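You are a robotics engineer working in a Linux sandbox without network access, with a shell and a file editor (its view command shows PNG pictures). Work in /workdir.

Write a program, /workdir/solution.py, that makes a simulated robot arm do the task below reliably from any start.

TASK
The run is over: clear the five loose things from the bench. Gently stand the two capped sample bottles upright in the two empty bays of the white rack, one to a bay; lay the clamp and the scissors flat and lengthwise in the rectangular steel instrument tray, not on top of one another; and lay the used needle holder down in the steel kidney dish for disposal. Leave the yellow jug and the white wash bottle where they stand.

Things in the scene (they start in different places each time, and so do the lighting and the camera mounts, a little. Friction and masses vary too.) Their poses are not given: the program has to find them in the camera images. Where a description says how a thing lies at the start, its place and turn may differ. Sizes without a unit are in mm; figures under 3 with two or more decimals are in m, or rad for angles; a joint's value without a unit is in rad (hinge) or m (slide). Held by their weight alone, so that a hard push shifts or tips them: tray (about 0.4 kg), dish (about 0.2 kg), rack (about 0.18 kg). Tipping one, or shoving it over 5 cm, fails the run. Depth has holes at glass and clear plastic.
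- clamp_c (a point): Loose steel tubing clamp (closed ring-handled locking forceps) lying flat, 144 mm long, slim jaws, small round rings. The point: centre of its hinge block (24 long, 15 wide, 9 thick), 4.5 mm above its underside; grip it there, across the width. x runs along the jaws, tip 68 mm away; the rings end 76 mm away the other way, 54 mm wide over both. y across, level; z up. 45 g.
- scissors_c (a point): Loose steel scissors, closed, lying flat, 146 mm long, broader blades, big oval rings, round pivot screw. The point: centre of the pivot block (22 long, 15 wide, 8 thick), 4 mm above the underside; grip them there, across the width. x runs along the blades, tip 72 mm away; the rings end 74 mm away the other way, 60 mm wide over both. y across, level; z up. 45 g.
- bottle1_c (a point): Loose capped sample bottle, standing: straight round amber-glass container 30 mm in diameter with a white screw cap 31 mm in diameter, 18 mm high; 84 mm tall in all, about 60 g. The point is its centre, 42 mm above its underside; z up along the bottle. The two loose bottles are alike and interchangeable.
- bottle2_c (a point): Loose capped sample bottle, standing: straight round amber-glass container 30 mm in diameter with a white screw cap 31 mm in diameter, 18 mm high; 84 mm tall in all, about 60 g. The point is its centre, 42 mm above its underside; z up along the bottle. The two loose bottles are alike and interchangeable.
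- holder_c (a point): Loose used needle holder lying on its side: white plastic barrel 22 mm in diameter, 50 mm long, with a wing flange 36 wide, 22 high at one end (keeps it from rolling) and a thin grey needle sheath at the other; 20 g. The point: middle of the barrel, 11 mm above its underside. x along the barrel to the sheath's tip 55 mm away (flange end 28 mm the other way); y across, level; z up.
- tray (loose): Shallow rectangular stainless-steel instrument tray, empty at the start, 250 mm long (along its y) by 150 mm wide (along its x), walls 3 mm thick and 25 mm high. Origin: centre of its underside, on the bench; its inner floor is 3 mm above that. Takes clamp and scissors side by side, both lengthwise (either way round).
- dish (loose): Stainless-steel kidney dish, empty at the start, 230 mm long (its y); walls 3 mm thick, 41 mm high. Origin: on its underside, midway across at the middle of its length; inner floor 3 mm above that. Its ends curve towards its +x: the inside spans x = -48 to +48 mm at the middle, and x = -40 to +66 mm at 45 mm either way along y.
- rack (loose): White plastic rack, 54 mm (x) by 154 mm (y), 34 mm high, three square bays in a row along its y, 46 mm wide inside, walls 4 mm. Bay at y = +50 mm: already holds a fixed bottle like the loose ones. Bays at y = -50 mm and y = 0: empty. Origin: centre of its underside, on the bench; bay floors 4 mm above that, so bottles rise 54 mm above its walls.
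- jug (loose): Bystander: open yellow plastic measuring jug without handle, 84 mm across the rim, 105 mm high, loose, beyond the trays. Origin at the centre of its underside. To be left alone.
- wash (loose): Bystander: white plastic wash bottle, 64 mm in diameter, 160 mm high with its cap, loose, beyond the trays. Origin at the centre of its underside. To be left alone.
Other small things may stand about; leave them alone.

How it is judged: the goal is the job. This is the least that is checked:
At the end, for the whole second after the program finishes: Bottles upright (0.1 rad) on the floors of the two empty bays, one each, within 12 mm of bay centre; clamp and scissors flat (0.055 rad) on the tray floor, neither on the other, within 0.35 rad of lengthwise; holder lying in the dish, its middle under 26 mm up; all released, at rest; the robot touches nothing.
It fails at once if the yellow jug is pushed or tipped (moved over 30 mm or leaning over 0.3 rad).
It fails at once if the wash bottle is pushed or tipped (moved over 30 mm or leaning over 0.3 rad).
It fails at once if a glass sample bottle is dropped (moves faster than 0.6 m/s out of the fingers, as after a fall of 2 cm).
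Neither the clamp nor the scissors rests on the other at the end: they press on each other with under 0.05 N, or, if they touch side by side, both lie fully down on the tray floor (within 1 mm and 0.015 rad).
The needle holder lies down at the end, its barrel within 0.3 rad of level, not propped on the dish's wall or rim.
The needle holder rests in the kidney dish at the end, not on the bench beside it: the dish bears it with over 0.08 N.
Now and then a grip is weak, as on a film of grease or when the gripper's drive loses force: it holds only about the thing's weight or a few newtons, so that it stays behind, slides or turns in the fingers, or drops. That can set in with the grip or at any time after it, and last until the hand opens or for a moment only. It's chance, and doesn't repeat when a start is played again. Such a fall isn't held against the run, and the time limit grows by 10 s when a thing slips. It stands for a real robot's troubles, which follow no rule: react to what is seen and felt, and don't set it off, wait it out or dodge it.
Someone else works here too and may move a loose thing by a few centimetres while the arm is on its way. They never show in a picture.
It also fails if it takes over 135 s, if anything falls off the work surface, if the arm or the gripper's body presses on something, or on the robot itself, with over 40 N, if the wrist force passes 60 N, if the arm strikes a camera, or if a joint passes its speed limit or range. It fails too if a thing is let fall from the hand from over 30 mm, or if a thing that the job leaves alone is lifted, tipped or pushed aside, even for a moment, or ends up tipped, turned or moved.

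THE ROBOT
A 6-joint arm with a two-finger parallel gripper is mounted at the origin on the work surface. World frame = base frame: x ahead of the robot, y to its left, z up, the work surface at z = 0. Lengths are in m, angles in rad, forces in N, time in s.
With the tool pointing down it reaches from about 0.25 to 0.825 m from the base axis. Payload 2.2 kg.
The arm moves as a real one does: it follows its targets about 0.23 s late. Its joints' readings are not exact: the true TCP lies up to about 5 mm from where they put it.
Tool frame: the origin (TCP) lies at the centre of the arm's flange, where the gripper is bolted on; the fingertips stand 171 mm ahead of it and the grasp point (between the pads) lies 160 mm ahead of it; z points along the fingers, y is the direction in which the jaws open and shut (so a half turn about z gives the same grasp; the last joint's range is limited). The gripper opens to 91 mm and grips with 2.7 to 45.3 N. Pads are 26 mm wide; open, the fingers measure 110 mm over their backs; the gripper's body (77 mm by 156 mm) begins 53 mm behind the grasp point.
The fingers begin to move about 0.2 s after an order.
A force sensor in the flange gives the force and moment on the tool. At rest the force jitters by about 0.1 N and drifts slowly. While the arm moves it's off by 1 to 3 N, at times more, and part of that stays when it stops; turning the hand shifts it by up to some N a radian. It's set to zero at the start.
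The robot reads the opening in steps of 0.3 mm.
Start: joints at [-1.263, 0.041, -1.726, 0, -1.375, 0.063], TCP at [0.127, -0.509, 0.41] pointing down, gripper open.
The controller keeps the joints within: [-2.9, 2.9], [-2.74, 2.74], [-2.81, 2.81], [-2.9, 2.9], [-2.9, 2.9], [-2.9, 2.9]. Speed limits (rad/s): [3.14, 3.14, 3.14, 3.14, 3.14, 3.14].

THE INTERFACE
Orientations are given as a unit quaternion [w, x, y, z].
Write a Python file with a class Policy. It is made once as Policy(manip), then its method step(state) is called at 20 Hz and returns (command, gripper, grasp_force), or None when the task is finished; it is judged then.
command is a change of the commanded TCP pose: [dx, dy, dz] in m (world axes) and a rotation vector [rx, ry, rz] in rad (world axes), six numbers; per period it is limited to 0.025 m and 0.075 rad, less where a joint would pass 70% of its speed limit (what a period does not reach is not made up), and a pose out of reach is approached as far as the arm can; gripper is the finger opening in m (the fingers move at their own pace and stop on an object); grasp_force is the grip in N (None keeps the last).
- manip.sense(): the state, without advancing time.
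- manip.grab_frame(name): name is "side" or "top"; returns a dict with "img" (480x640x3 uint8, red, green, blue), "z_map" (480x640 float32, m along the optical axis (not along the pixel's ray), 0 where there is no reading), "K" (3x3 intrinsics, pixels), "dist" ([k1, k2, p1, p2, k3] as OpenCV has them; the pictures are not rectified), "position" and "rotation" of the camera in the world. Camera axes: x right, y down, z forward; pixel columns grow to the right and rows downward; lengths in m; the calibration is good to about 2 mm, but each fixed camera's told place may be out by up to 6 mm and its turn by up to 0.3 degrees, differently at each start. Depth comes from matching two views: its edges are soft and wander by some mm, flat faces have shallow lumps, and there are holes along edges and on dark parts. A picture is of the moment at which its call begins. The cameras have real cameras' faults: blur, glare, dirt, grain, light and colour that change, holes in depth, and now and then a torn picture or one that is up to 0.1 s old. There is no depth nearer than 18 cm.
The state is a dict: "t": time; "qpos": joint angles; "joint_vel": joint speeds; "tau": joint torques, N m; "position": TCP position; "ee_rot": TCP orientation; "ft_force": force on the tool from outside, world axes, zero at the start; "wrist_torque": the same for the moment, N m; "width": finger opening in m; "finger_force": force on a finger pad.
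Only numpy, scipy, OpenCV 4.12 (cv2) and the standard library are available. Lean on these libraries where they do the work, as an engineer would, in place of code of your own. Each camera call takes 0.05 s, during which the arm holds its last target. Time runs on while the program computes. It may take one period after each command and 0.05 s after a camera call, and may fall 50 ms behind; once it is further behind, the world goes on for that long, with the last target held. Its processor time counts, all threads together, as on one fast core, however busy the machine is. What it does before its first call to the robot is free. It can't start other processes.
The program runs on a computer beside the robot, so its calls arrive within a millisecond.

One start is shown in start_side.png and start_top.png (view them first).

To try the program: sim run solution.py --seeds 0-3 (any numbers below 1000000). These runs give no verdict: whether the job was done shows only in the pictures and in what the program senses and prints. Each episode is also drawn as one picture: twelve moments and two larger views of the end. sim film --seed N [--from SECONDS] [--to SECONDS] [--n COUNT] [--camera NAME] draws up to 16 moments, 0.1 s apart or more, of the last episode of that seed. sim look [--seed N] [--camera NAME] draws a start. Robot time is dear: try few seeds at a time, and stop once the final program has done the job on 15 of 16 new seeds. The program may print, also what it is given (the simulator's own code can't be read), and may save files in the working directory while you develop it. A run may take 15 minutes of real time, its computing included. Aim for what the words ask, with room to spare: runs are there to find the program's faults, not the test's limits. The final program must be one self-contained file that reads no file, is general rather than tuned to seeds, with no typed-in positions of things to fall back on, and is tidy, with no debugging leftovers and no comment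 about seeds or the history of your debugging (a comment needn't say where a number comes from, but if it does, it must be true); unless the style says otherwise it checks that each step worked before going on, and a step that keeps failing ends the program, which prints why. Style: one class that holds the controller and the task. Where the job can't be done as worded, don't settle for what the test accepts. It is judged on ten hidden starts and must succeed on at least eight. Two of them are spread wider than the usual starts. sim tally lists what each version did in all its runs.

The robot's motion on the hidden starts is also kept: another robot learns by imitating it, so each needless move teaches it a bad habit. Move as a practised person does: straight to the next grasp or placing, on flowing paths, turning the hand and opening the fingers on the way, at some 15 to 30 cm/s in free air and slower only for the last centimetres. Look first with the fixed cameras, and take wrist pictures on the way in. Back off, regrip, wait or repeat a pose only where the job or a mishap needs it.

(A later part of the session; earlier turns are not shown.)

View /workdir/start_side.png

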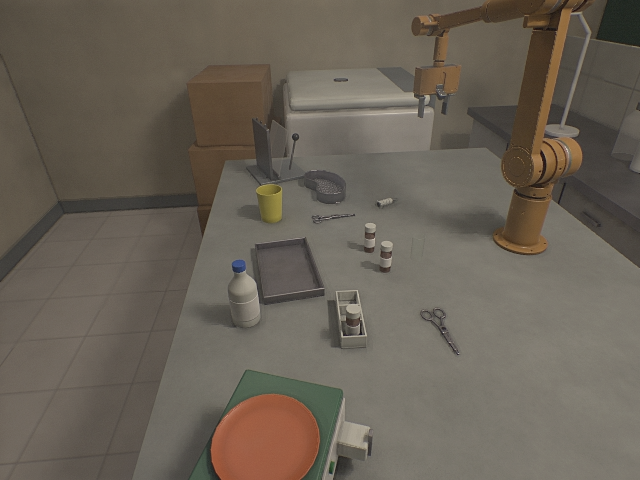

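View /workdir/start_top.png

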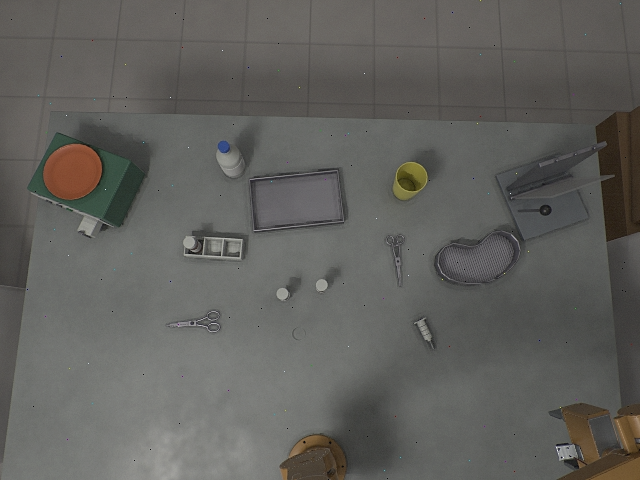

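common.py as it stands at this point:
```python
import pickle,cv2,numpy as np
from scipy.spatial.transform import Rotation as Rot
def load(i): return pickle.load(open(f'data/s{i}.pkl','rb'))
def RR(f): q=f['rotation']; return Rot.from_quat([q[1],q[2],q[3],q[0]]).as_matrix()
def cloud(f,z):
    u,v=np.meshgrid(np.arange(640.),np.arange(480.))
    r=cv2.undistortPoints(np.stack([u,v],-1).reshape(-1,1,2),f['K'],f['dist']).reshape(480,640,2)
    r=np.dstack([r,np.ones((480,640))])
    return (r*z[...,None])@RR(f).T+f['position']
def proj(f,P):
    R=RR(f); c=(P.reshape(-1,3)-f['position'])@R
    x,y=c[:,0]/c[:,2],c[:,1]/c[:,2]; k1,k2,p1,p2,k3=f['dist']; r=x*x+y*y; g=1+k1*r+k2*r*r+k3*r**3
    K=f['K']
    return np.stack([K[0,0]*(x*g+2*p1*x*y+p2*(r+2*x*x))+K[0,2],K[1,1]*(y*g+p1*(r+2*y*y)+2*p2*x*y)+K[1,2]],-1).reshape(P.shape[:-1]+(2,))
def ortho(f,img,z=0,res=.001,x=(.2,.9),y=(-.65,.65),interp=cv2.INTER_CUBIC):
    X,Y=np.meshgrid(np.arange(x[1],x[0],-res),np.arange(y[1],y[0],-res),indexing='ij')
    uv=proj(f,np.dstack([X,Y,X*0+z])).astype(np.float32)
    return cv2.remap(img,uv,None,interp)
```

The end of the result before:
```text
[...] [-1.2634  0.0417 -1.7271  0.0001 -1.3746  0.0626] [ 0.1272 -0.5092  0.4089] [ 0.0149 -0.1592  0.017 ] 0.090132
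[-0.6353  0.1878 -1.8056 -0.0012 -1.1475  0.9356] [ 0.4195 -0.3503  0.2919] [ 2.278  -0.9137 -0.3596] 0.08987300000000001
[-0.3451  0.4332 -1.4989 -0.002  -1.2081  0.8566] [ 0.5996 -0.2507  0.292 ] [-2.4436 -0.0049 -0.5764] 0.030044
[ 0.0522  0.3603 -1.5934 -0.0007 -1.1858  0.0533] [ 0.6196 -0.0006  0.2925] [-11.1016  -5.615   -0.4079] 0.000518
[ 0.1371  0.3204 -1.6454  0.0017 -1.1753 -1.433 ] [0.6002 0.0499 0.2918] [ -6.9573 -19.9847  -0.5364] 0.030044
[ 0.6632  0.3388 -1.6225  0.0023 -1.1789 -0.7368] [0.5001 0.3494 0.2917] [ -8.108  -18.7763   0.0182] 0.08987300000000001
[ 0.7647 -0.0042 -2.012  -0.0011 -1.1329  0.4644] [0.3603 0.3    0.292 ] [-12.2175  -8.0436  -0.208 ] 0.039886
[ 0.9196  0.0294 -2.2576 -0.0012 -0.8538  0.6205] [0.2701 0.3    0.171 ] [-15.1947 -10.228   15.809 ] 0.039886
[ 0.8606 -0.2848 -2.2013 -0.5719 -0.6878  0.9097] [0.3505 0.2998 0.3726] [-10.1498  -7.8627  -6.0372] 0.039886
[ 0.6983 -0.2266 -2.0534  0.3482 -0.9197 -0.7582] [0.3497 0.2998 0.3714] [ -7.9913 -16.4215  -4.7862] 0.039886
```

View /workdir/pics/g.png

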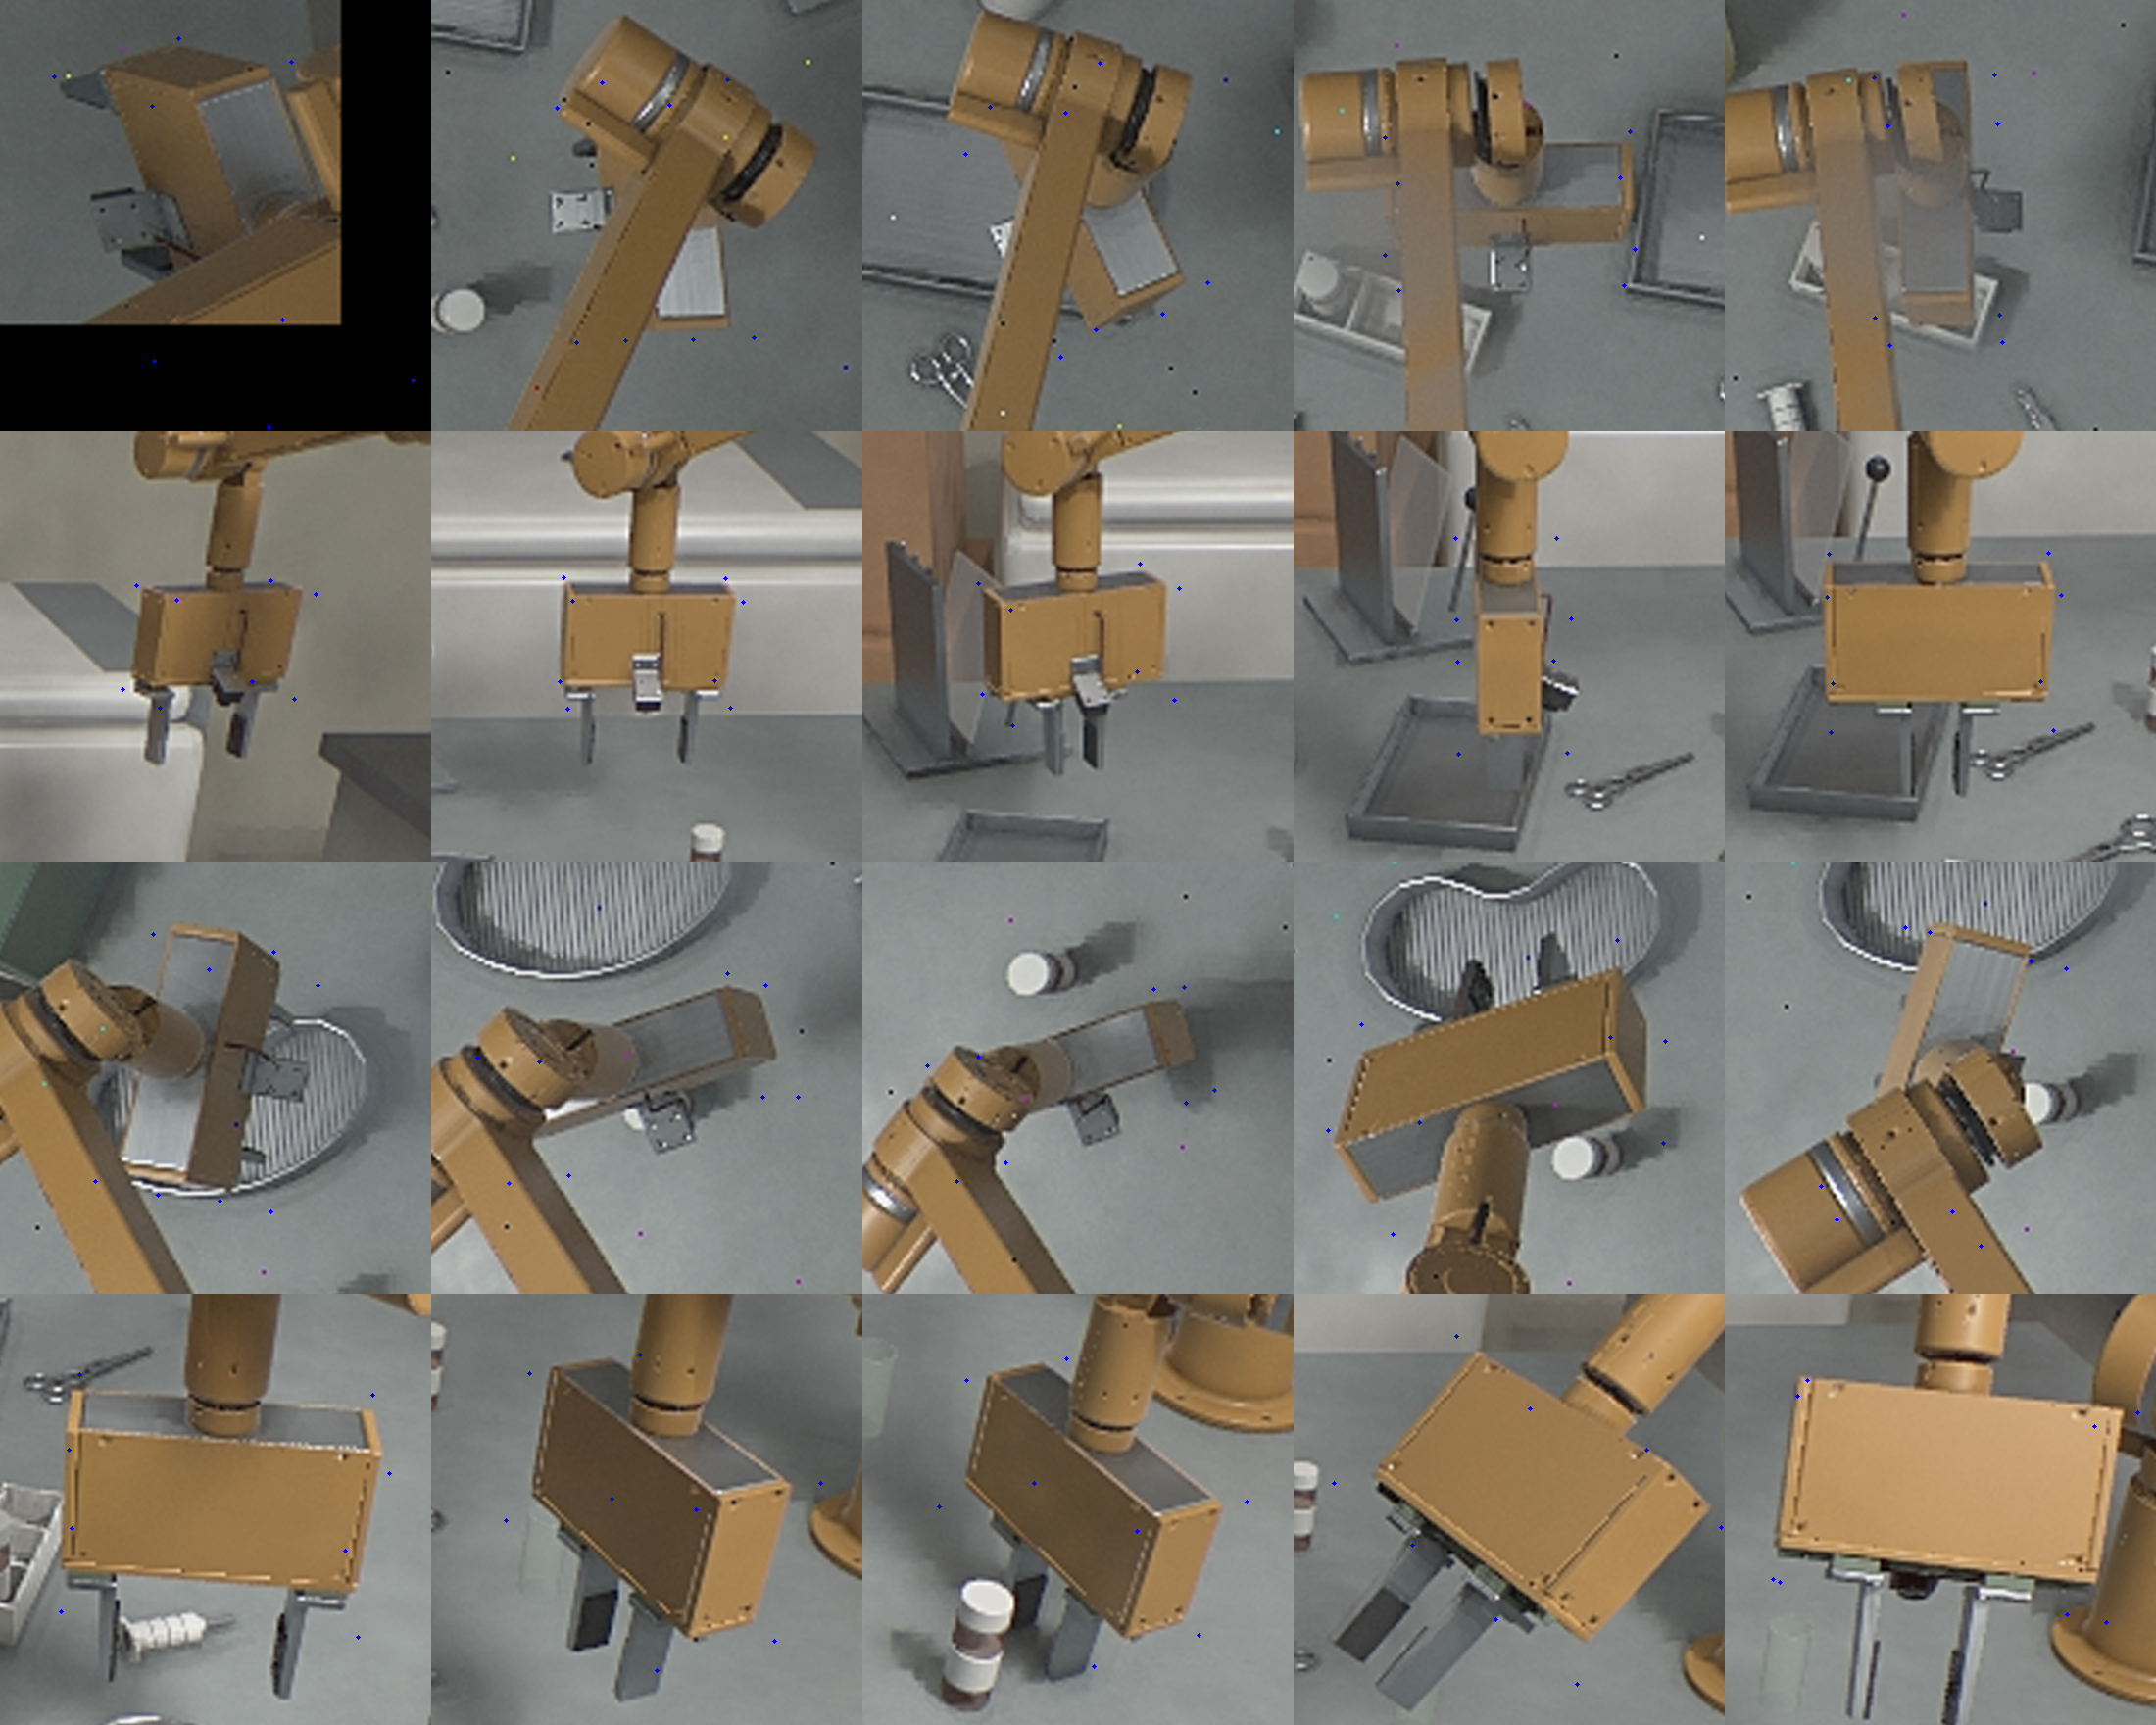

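```bash
cd /workdir; cat > shape.py <<'E'
from common import *
np.set_printoptions(precision=4,suppress=True,linewidth=200)
# rough stroke template -> align -> average
def strokes():
    T=np.zeros((100,100),np.float32); c=lambda x,y:(int(50+x/2),int(50+y/2))
    cv2.line(T,c(0,0),c(68,0),1,4)
    for s in(1,-1):
        cv2.line(T,c(0,0),c(-48,s*11),1,2); cv2.circle(T,c(-61,s*15),6,1,2)
    T=cv2.GaussianBlur(T,(0,0),1); return T-cv2.GaussianBlur(T,(0,0),5)
T=strokes(); pats=[]
for i in range(12):
    d=load(i); f=d['top'][0]; im=np.median([g['img'] for g in d['top']],0).astype(np.float32); g=im.mean(2)
    z=np.median([g_['z_map'] for g_ in d['top']],0); H=cloud(f,z)[...,2]
    det=np.abs(g-cv2.medianBlur(g.astype(np.uint8),7)); det=np.minimum(det,20)*(cv2.dilate((cv2.blur(H,(3,3))>.013).astype(np.uint8),np.ones((5,5)))==0)
    F=ortho(f,det.astype(np.float32),z=.005,res=.002,interp=cv2.INTER_LINEAR)
    S=[]
    for a in range(0,360,3):
        k=cv2.warpAffine(T,cv2.getRotationMatrix2D((50,50),a,1),(101,101)); S.append(cv2.filter2D(F,-1,k))
    S=np.array(S)
    for n in range(2):
        a,r,c=np.unravel_index(S.argmax(),S.shape); sc=S.max(); S[:,max(0,r-25):r+25,max(0,c-25):c+25]=0
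        O=ortho(f,im,z=.005,res=.001)
        M=cv2.getRotationMatrix2D((2.*c,2.*r),-3.*a,2.5); M[:,2]+=np.array([225,110])-[2*c,2*r]
        pats.append(np.clip(cv2.warpAffine(O,M,(450,220),flags=cv2.INTER_CUBIC),0,255)[...,::-1].astype(np.uint8)); print(i,sc,.9-r*.002,.65-c*.002)
pickle.dump(pats,open('data/pats.pkl','wb'))
cv2.imwrite('pics/p.png',np.vstack([np.hstack(pats[k:k+4]) for k in range(0,24,4)]))
E
python3 shape.py
```

View /workdir/pics/p.png

```text
0 2048.4167 0.49 -0.22399999999999998
0 1905.1217 0.462 -0.030000000000000027
1 2208.1904 0.422 -0.31799999999999995
1 2044.3347 0.508 -0.03200000000000003
2 2068.3389 0.41600000000000004 0.394
2 1720.9409 0.506 -0.17600000000000005
3 2231.1 0.37 0.21000000000000002
3 1860.6964 0.424 -0.396
4 2305.71 0.30200000000000005 -0.32599999999999996
4 1916.4567 0.548 -0.030000000000000027
5 1873.2201 0.498 -0.28400000000000003
5 1756.161 0.35 0.374
6 2015.0319 0.41600000000000004 0.15200000000000002
6 1989.4751 0.382 -0.254
7 2227.845 0.542 0.178
7 1795.146 0.31800000000000006 0.388
8 2471.028 0.41400000000000003 -0.32799999999999996
8 1674.6847 0.504 -0.05599999999999994
9 1876.9365 0.52 0.22800000000000004
9 1812.8801 0.502 0.06400000000000006
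10 2297.6653 0.33599999999999997 0.268
10 1876.0668 0.52 0.11199999999999999
11 2109.5977 0.442 -0.356
11 1716.9249 0.40800000000000003 -0.09999999999999998
```

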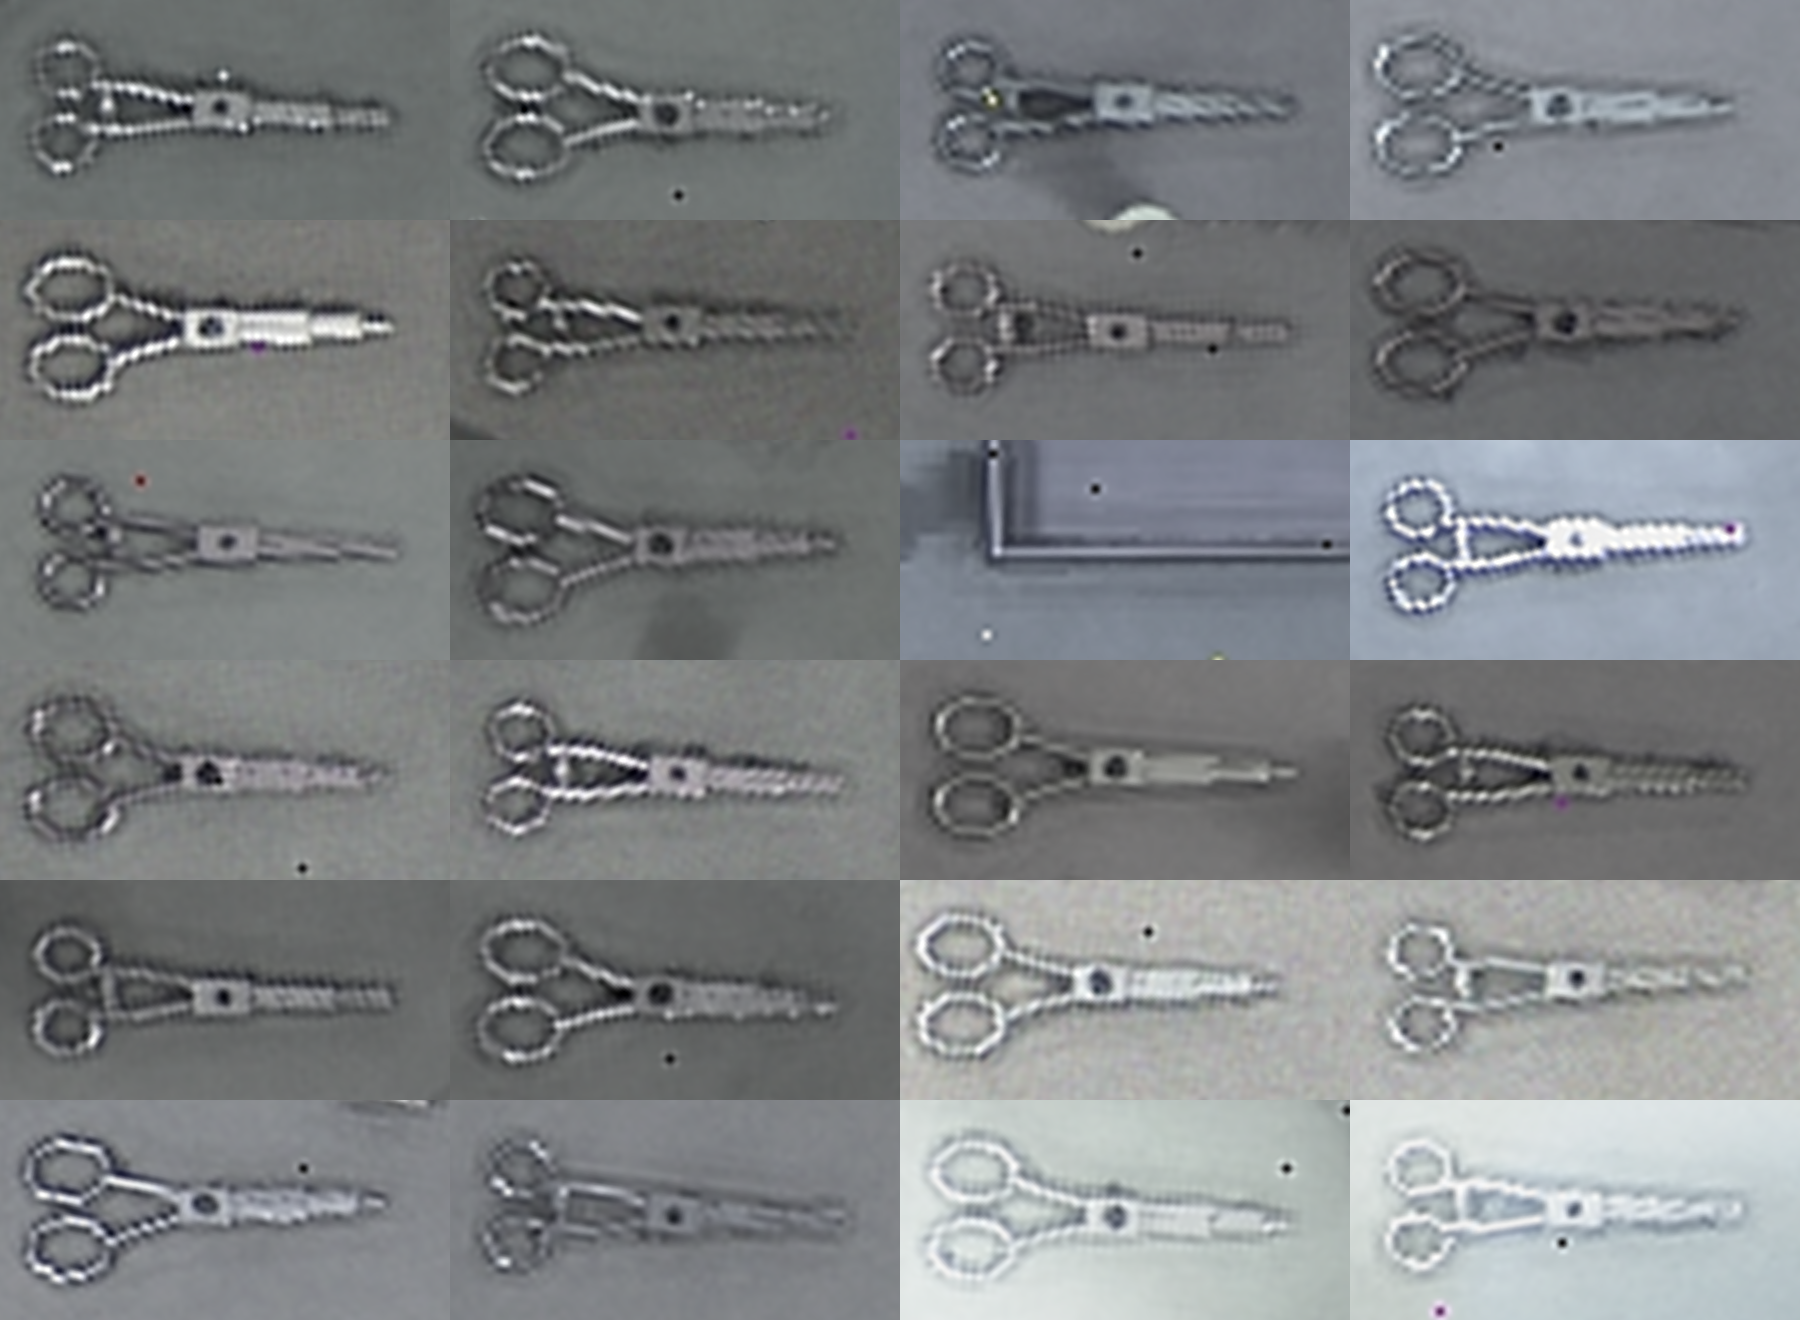

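```bash
cd /workdir; cat > shape2.py <<'E'
from common import *
np.set_printoptions(precision=4,suppress=True,linewidth=200)
d=load(6); f=d['top'][0]; im=np.mean([g['img'] for g in d['top']],0).astype(np.uint8)[...,::-1].copy()
o=ortho(f,im,z=.041,res=.0003,x=(.53,.73),y=(-.05,.25))
for k in range(0,1000,100): cv2.line(o,(k,0),(k,8),(0,0,255)); cv2.line(o,(0,k),(8,k),(0,0,255))
d=load(1); f=d['top'][0]; im=np.mean([g['img'] for g in d['top']],0).astype(np.uint8)[...,::-1].copy()
o2=ortho(f,im,z=.011,res=.0003,x=(.3,.5),y=(.07,.25))
o3=ortho(f,im,z=.034,res=.0003,x=(.6,.8),y=(-.15,.05))
n=min(len(o),len(o2),len(o3))
cv2.imwrite('pics/p.png',np.hstack([o[:n],o2[:n],o3[:n]]))
# hand cloud in tool frame
ims=[]
for cam in('side','top'):
  Ps=[]
  for i in range(1,10):
    d=pickle.load(open('data/id0_%02d.pkl'%i,'rb')); st=d['st']; R=Rot.from_quat(np.roll(st['ee_rot'],-1)).as_matrix()
    f=d[cam][0]; P=(cloud(f,f['z_map'])[f['z_map']>0]-st['position'])@R
    Ps.append(P[(abs(P[:,0])<.09)&(abs(P[:,1])<.1)&(P[:,2]>-.03)&(P[:,2]<.168)])
  P=np.vstack(Ps); row=[]
  for a,b in((0,1),(0,2),(1,2)):
    h=np.histogram2d(P[:,b],P[:,a],bins=[np.arange(-.1,.1,.001)+(.075 if b==2 else 0),np.arange(-.1,.1,.001)])[0]
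    g=cv2.cvtColor(cv2.resize(np.clip(h*40,0,255).astype(np.uint8),None,fx=3,fy=3,interpolation=0),8)
    for k in range(0,600,60): cv2.line(g,(k,0),(k,600),(0,0,120)); cv2.line(g,(0,k+(15 if b==2 else 0)),(600,k+(15 if b==2 else 0)),(0,0,120))
    row.append(g)
  ims.append(np.hstack(row))
cv2.imwrite('pics/h.png',np.vstack(ims))
# kinematics
from scipy.optimize import least_squares
L=pickle.load(open('data/id0_log.pkl','rb'))[::5]
def fk(q,a):
    R=np.eye(3);p=np.zeros(3)
    for ax,s,qq,off in zip('zyyzyz',[1,1,-1,1,-1,1],q,[[0,0,a[0]],[a[1],0,a[2]],[a[3],a[4],a[5]],[0,0,0],[0,0,a[6]],[0,0,0]]):
        R=R@Rot.from_euler(ax,s*qq).as_matrix(); p=p+R@np.array(off)
    return p,R
r=least_squares(lambda a:np.concatenate([fk(l['qpos'],a)[0]-l['position'] for l in L]),[.2,0,.4,0,0,.4,.1]); print(r.x,abs(r.fun).max())
for l in L[::15]: print(fk(l['qpos'],r.x)[1].ravel(),Rot.from_quat(np.roll(l['ee_rot'],-1)).as_matrix().ravel())
E
python3 shape2.py
```

View /workdir/pics/p.png

View /workdir/pics/h.png

```text
[ 0.2551  0.0044  0.3915 -0.     -0.0323  0.5132  0.1361] 0.018401066988533887
[-0.2424  0.9702 -0.0004  0.9702  0.2424  0.0016  0.0017  0.     -1.    ] [ 0.2424 -0.9702 -0.0004 -0.9702 -0.2424  0.0016 -0.0017 -0.     -1.    ]
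[-0.145   0.9894  0.0029  0.9894  0.1451 -0.0038 -0.0042  0.0024 -1.    ] [ 0.145  -0.9894  0.0029 -0.9894 -0.1451 -0.0038  0.0042 -0.0024 -1.    ]
[-1.     -0.0004  0.0007 -0.0004  1.      0.0003 -0.0007  0.0003 -1.    ] [ 1.      0.0004  0.0007  0.0004 -1.      0.0003  0.0007 -0.0003 -1.    ]
[-0.0256 -0.9997  0.     -0.9997  0.0256  0.0021 -0.0021  0.     -1.    ] [ 0.0256  0.9997  0.      0.9997 -0.0256  0.0021  0.0021 -0.     -1.    ]
[-0.9506 -0.3105  0.0003 -0.3105  0.9506 -0.0002 -0.0002 -0.0003 -1.    ] [ 0.9506  0.3105  0.0003  0.3105 -0.9506 -0.0002  0.0002  0.0003 -1.    ]
[-0.9554 -0.2955  0.0015 -0.2955  0.9554  0.0005 -0.0015  0.0001 -1.    ] [ 0.9554  0.2955  0.0015  0.2955 -0.9554  0.0005  0.0015 -0.0001 -1.    ]
[-0.858  -0.285   0.4274 -0.256   0.9585  0.1254 -0.4454 -0.0018 -0.8953] [ 0.858   0.285   0.4274  0.256  -0.9585  0.1254  0.4454  0.0018 -0.8953]
```

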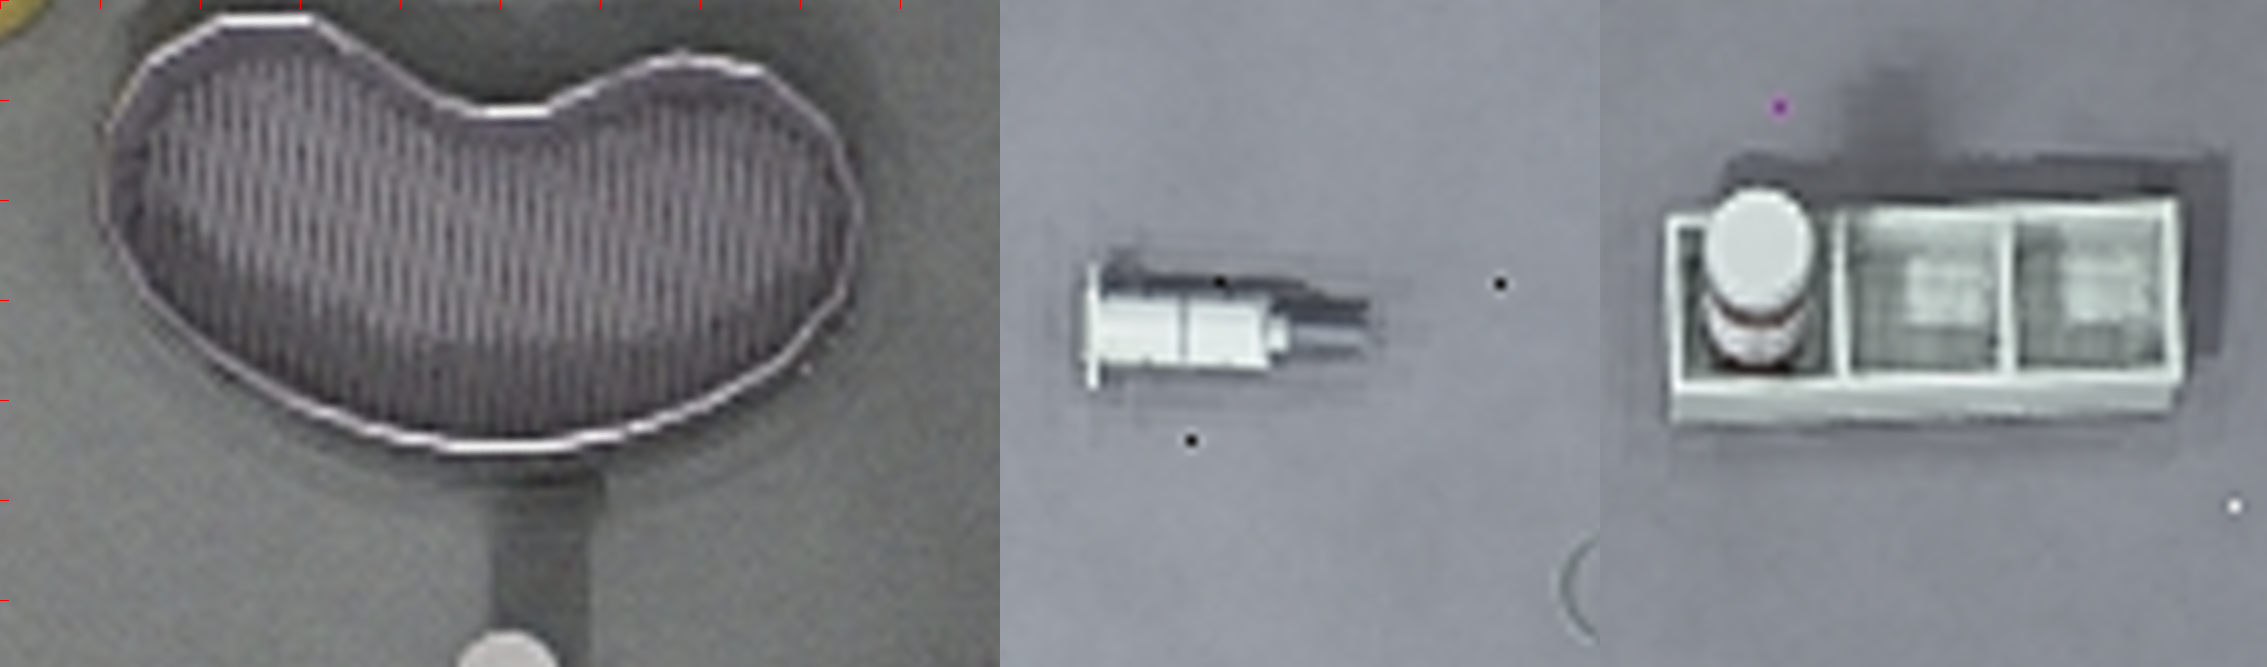

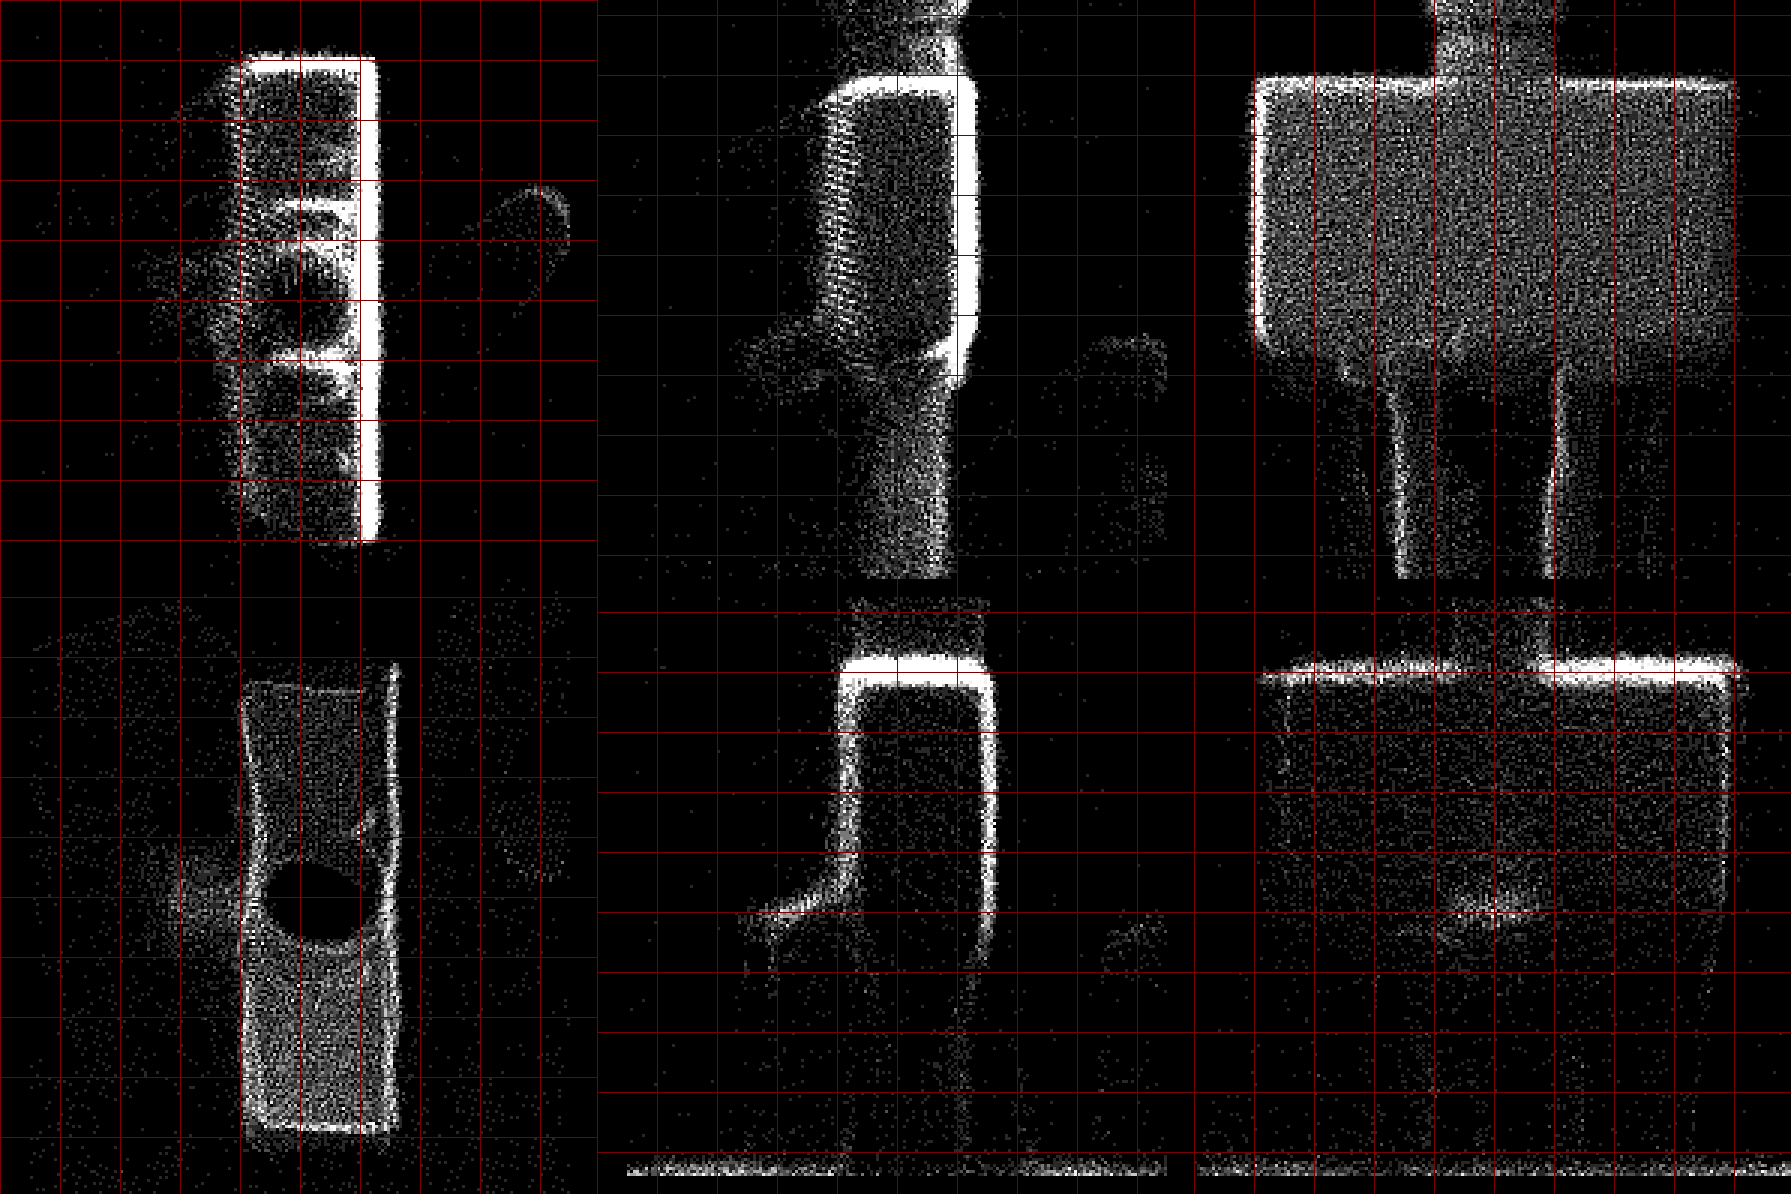

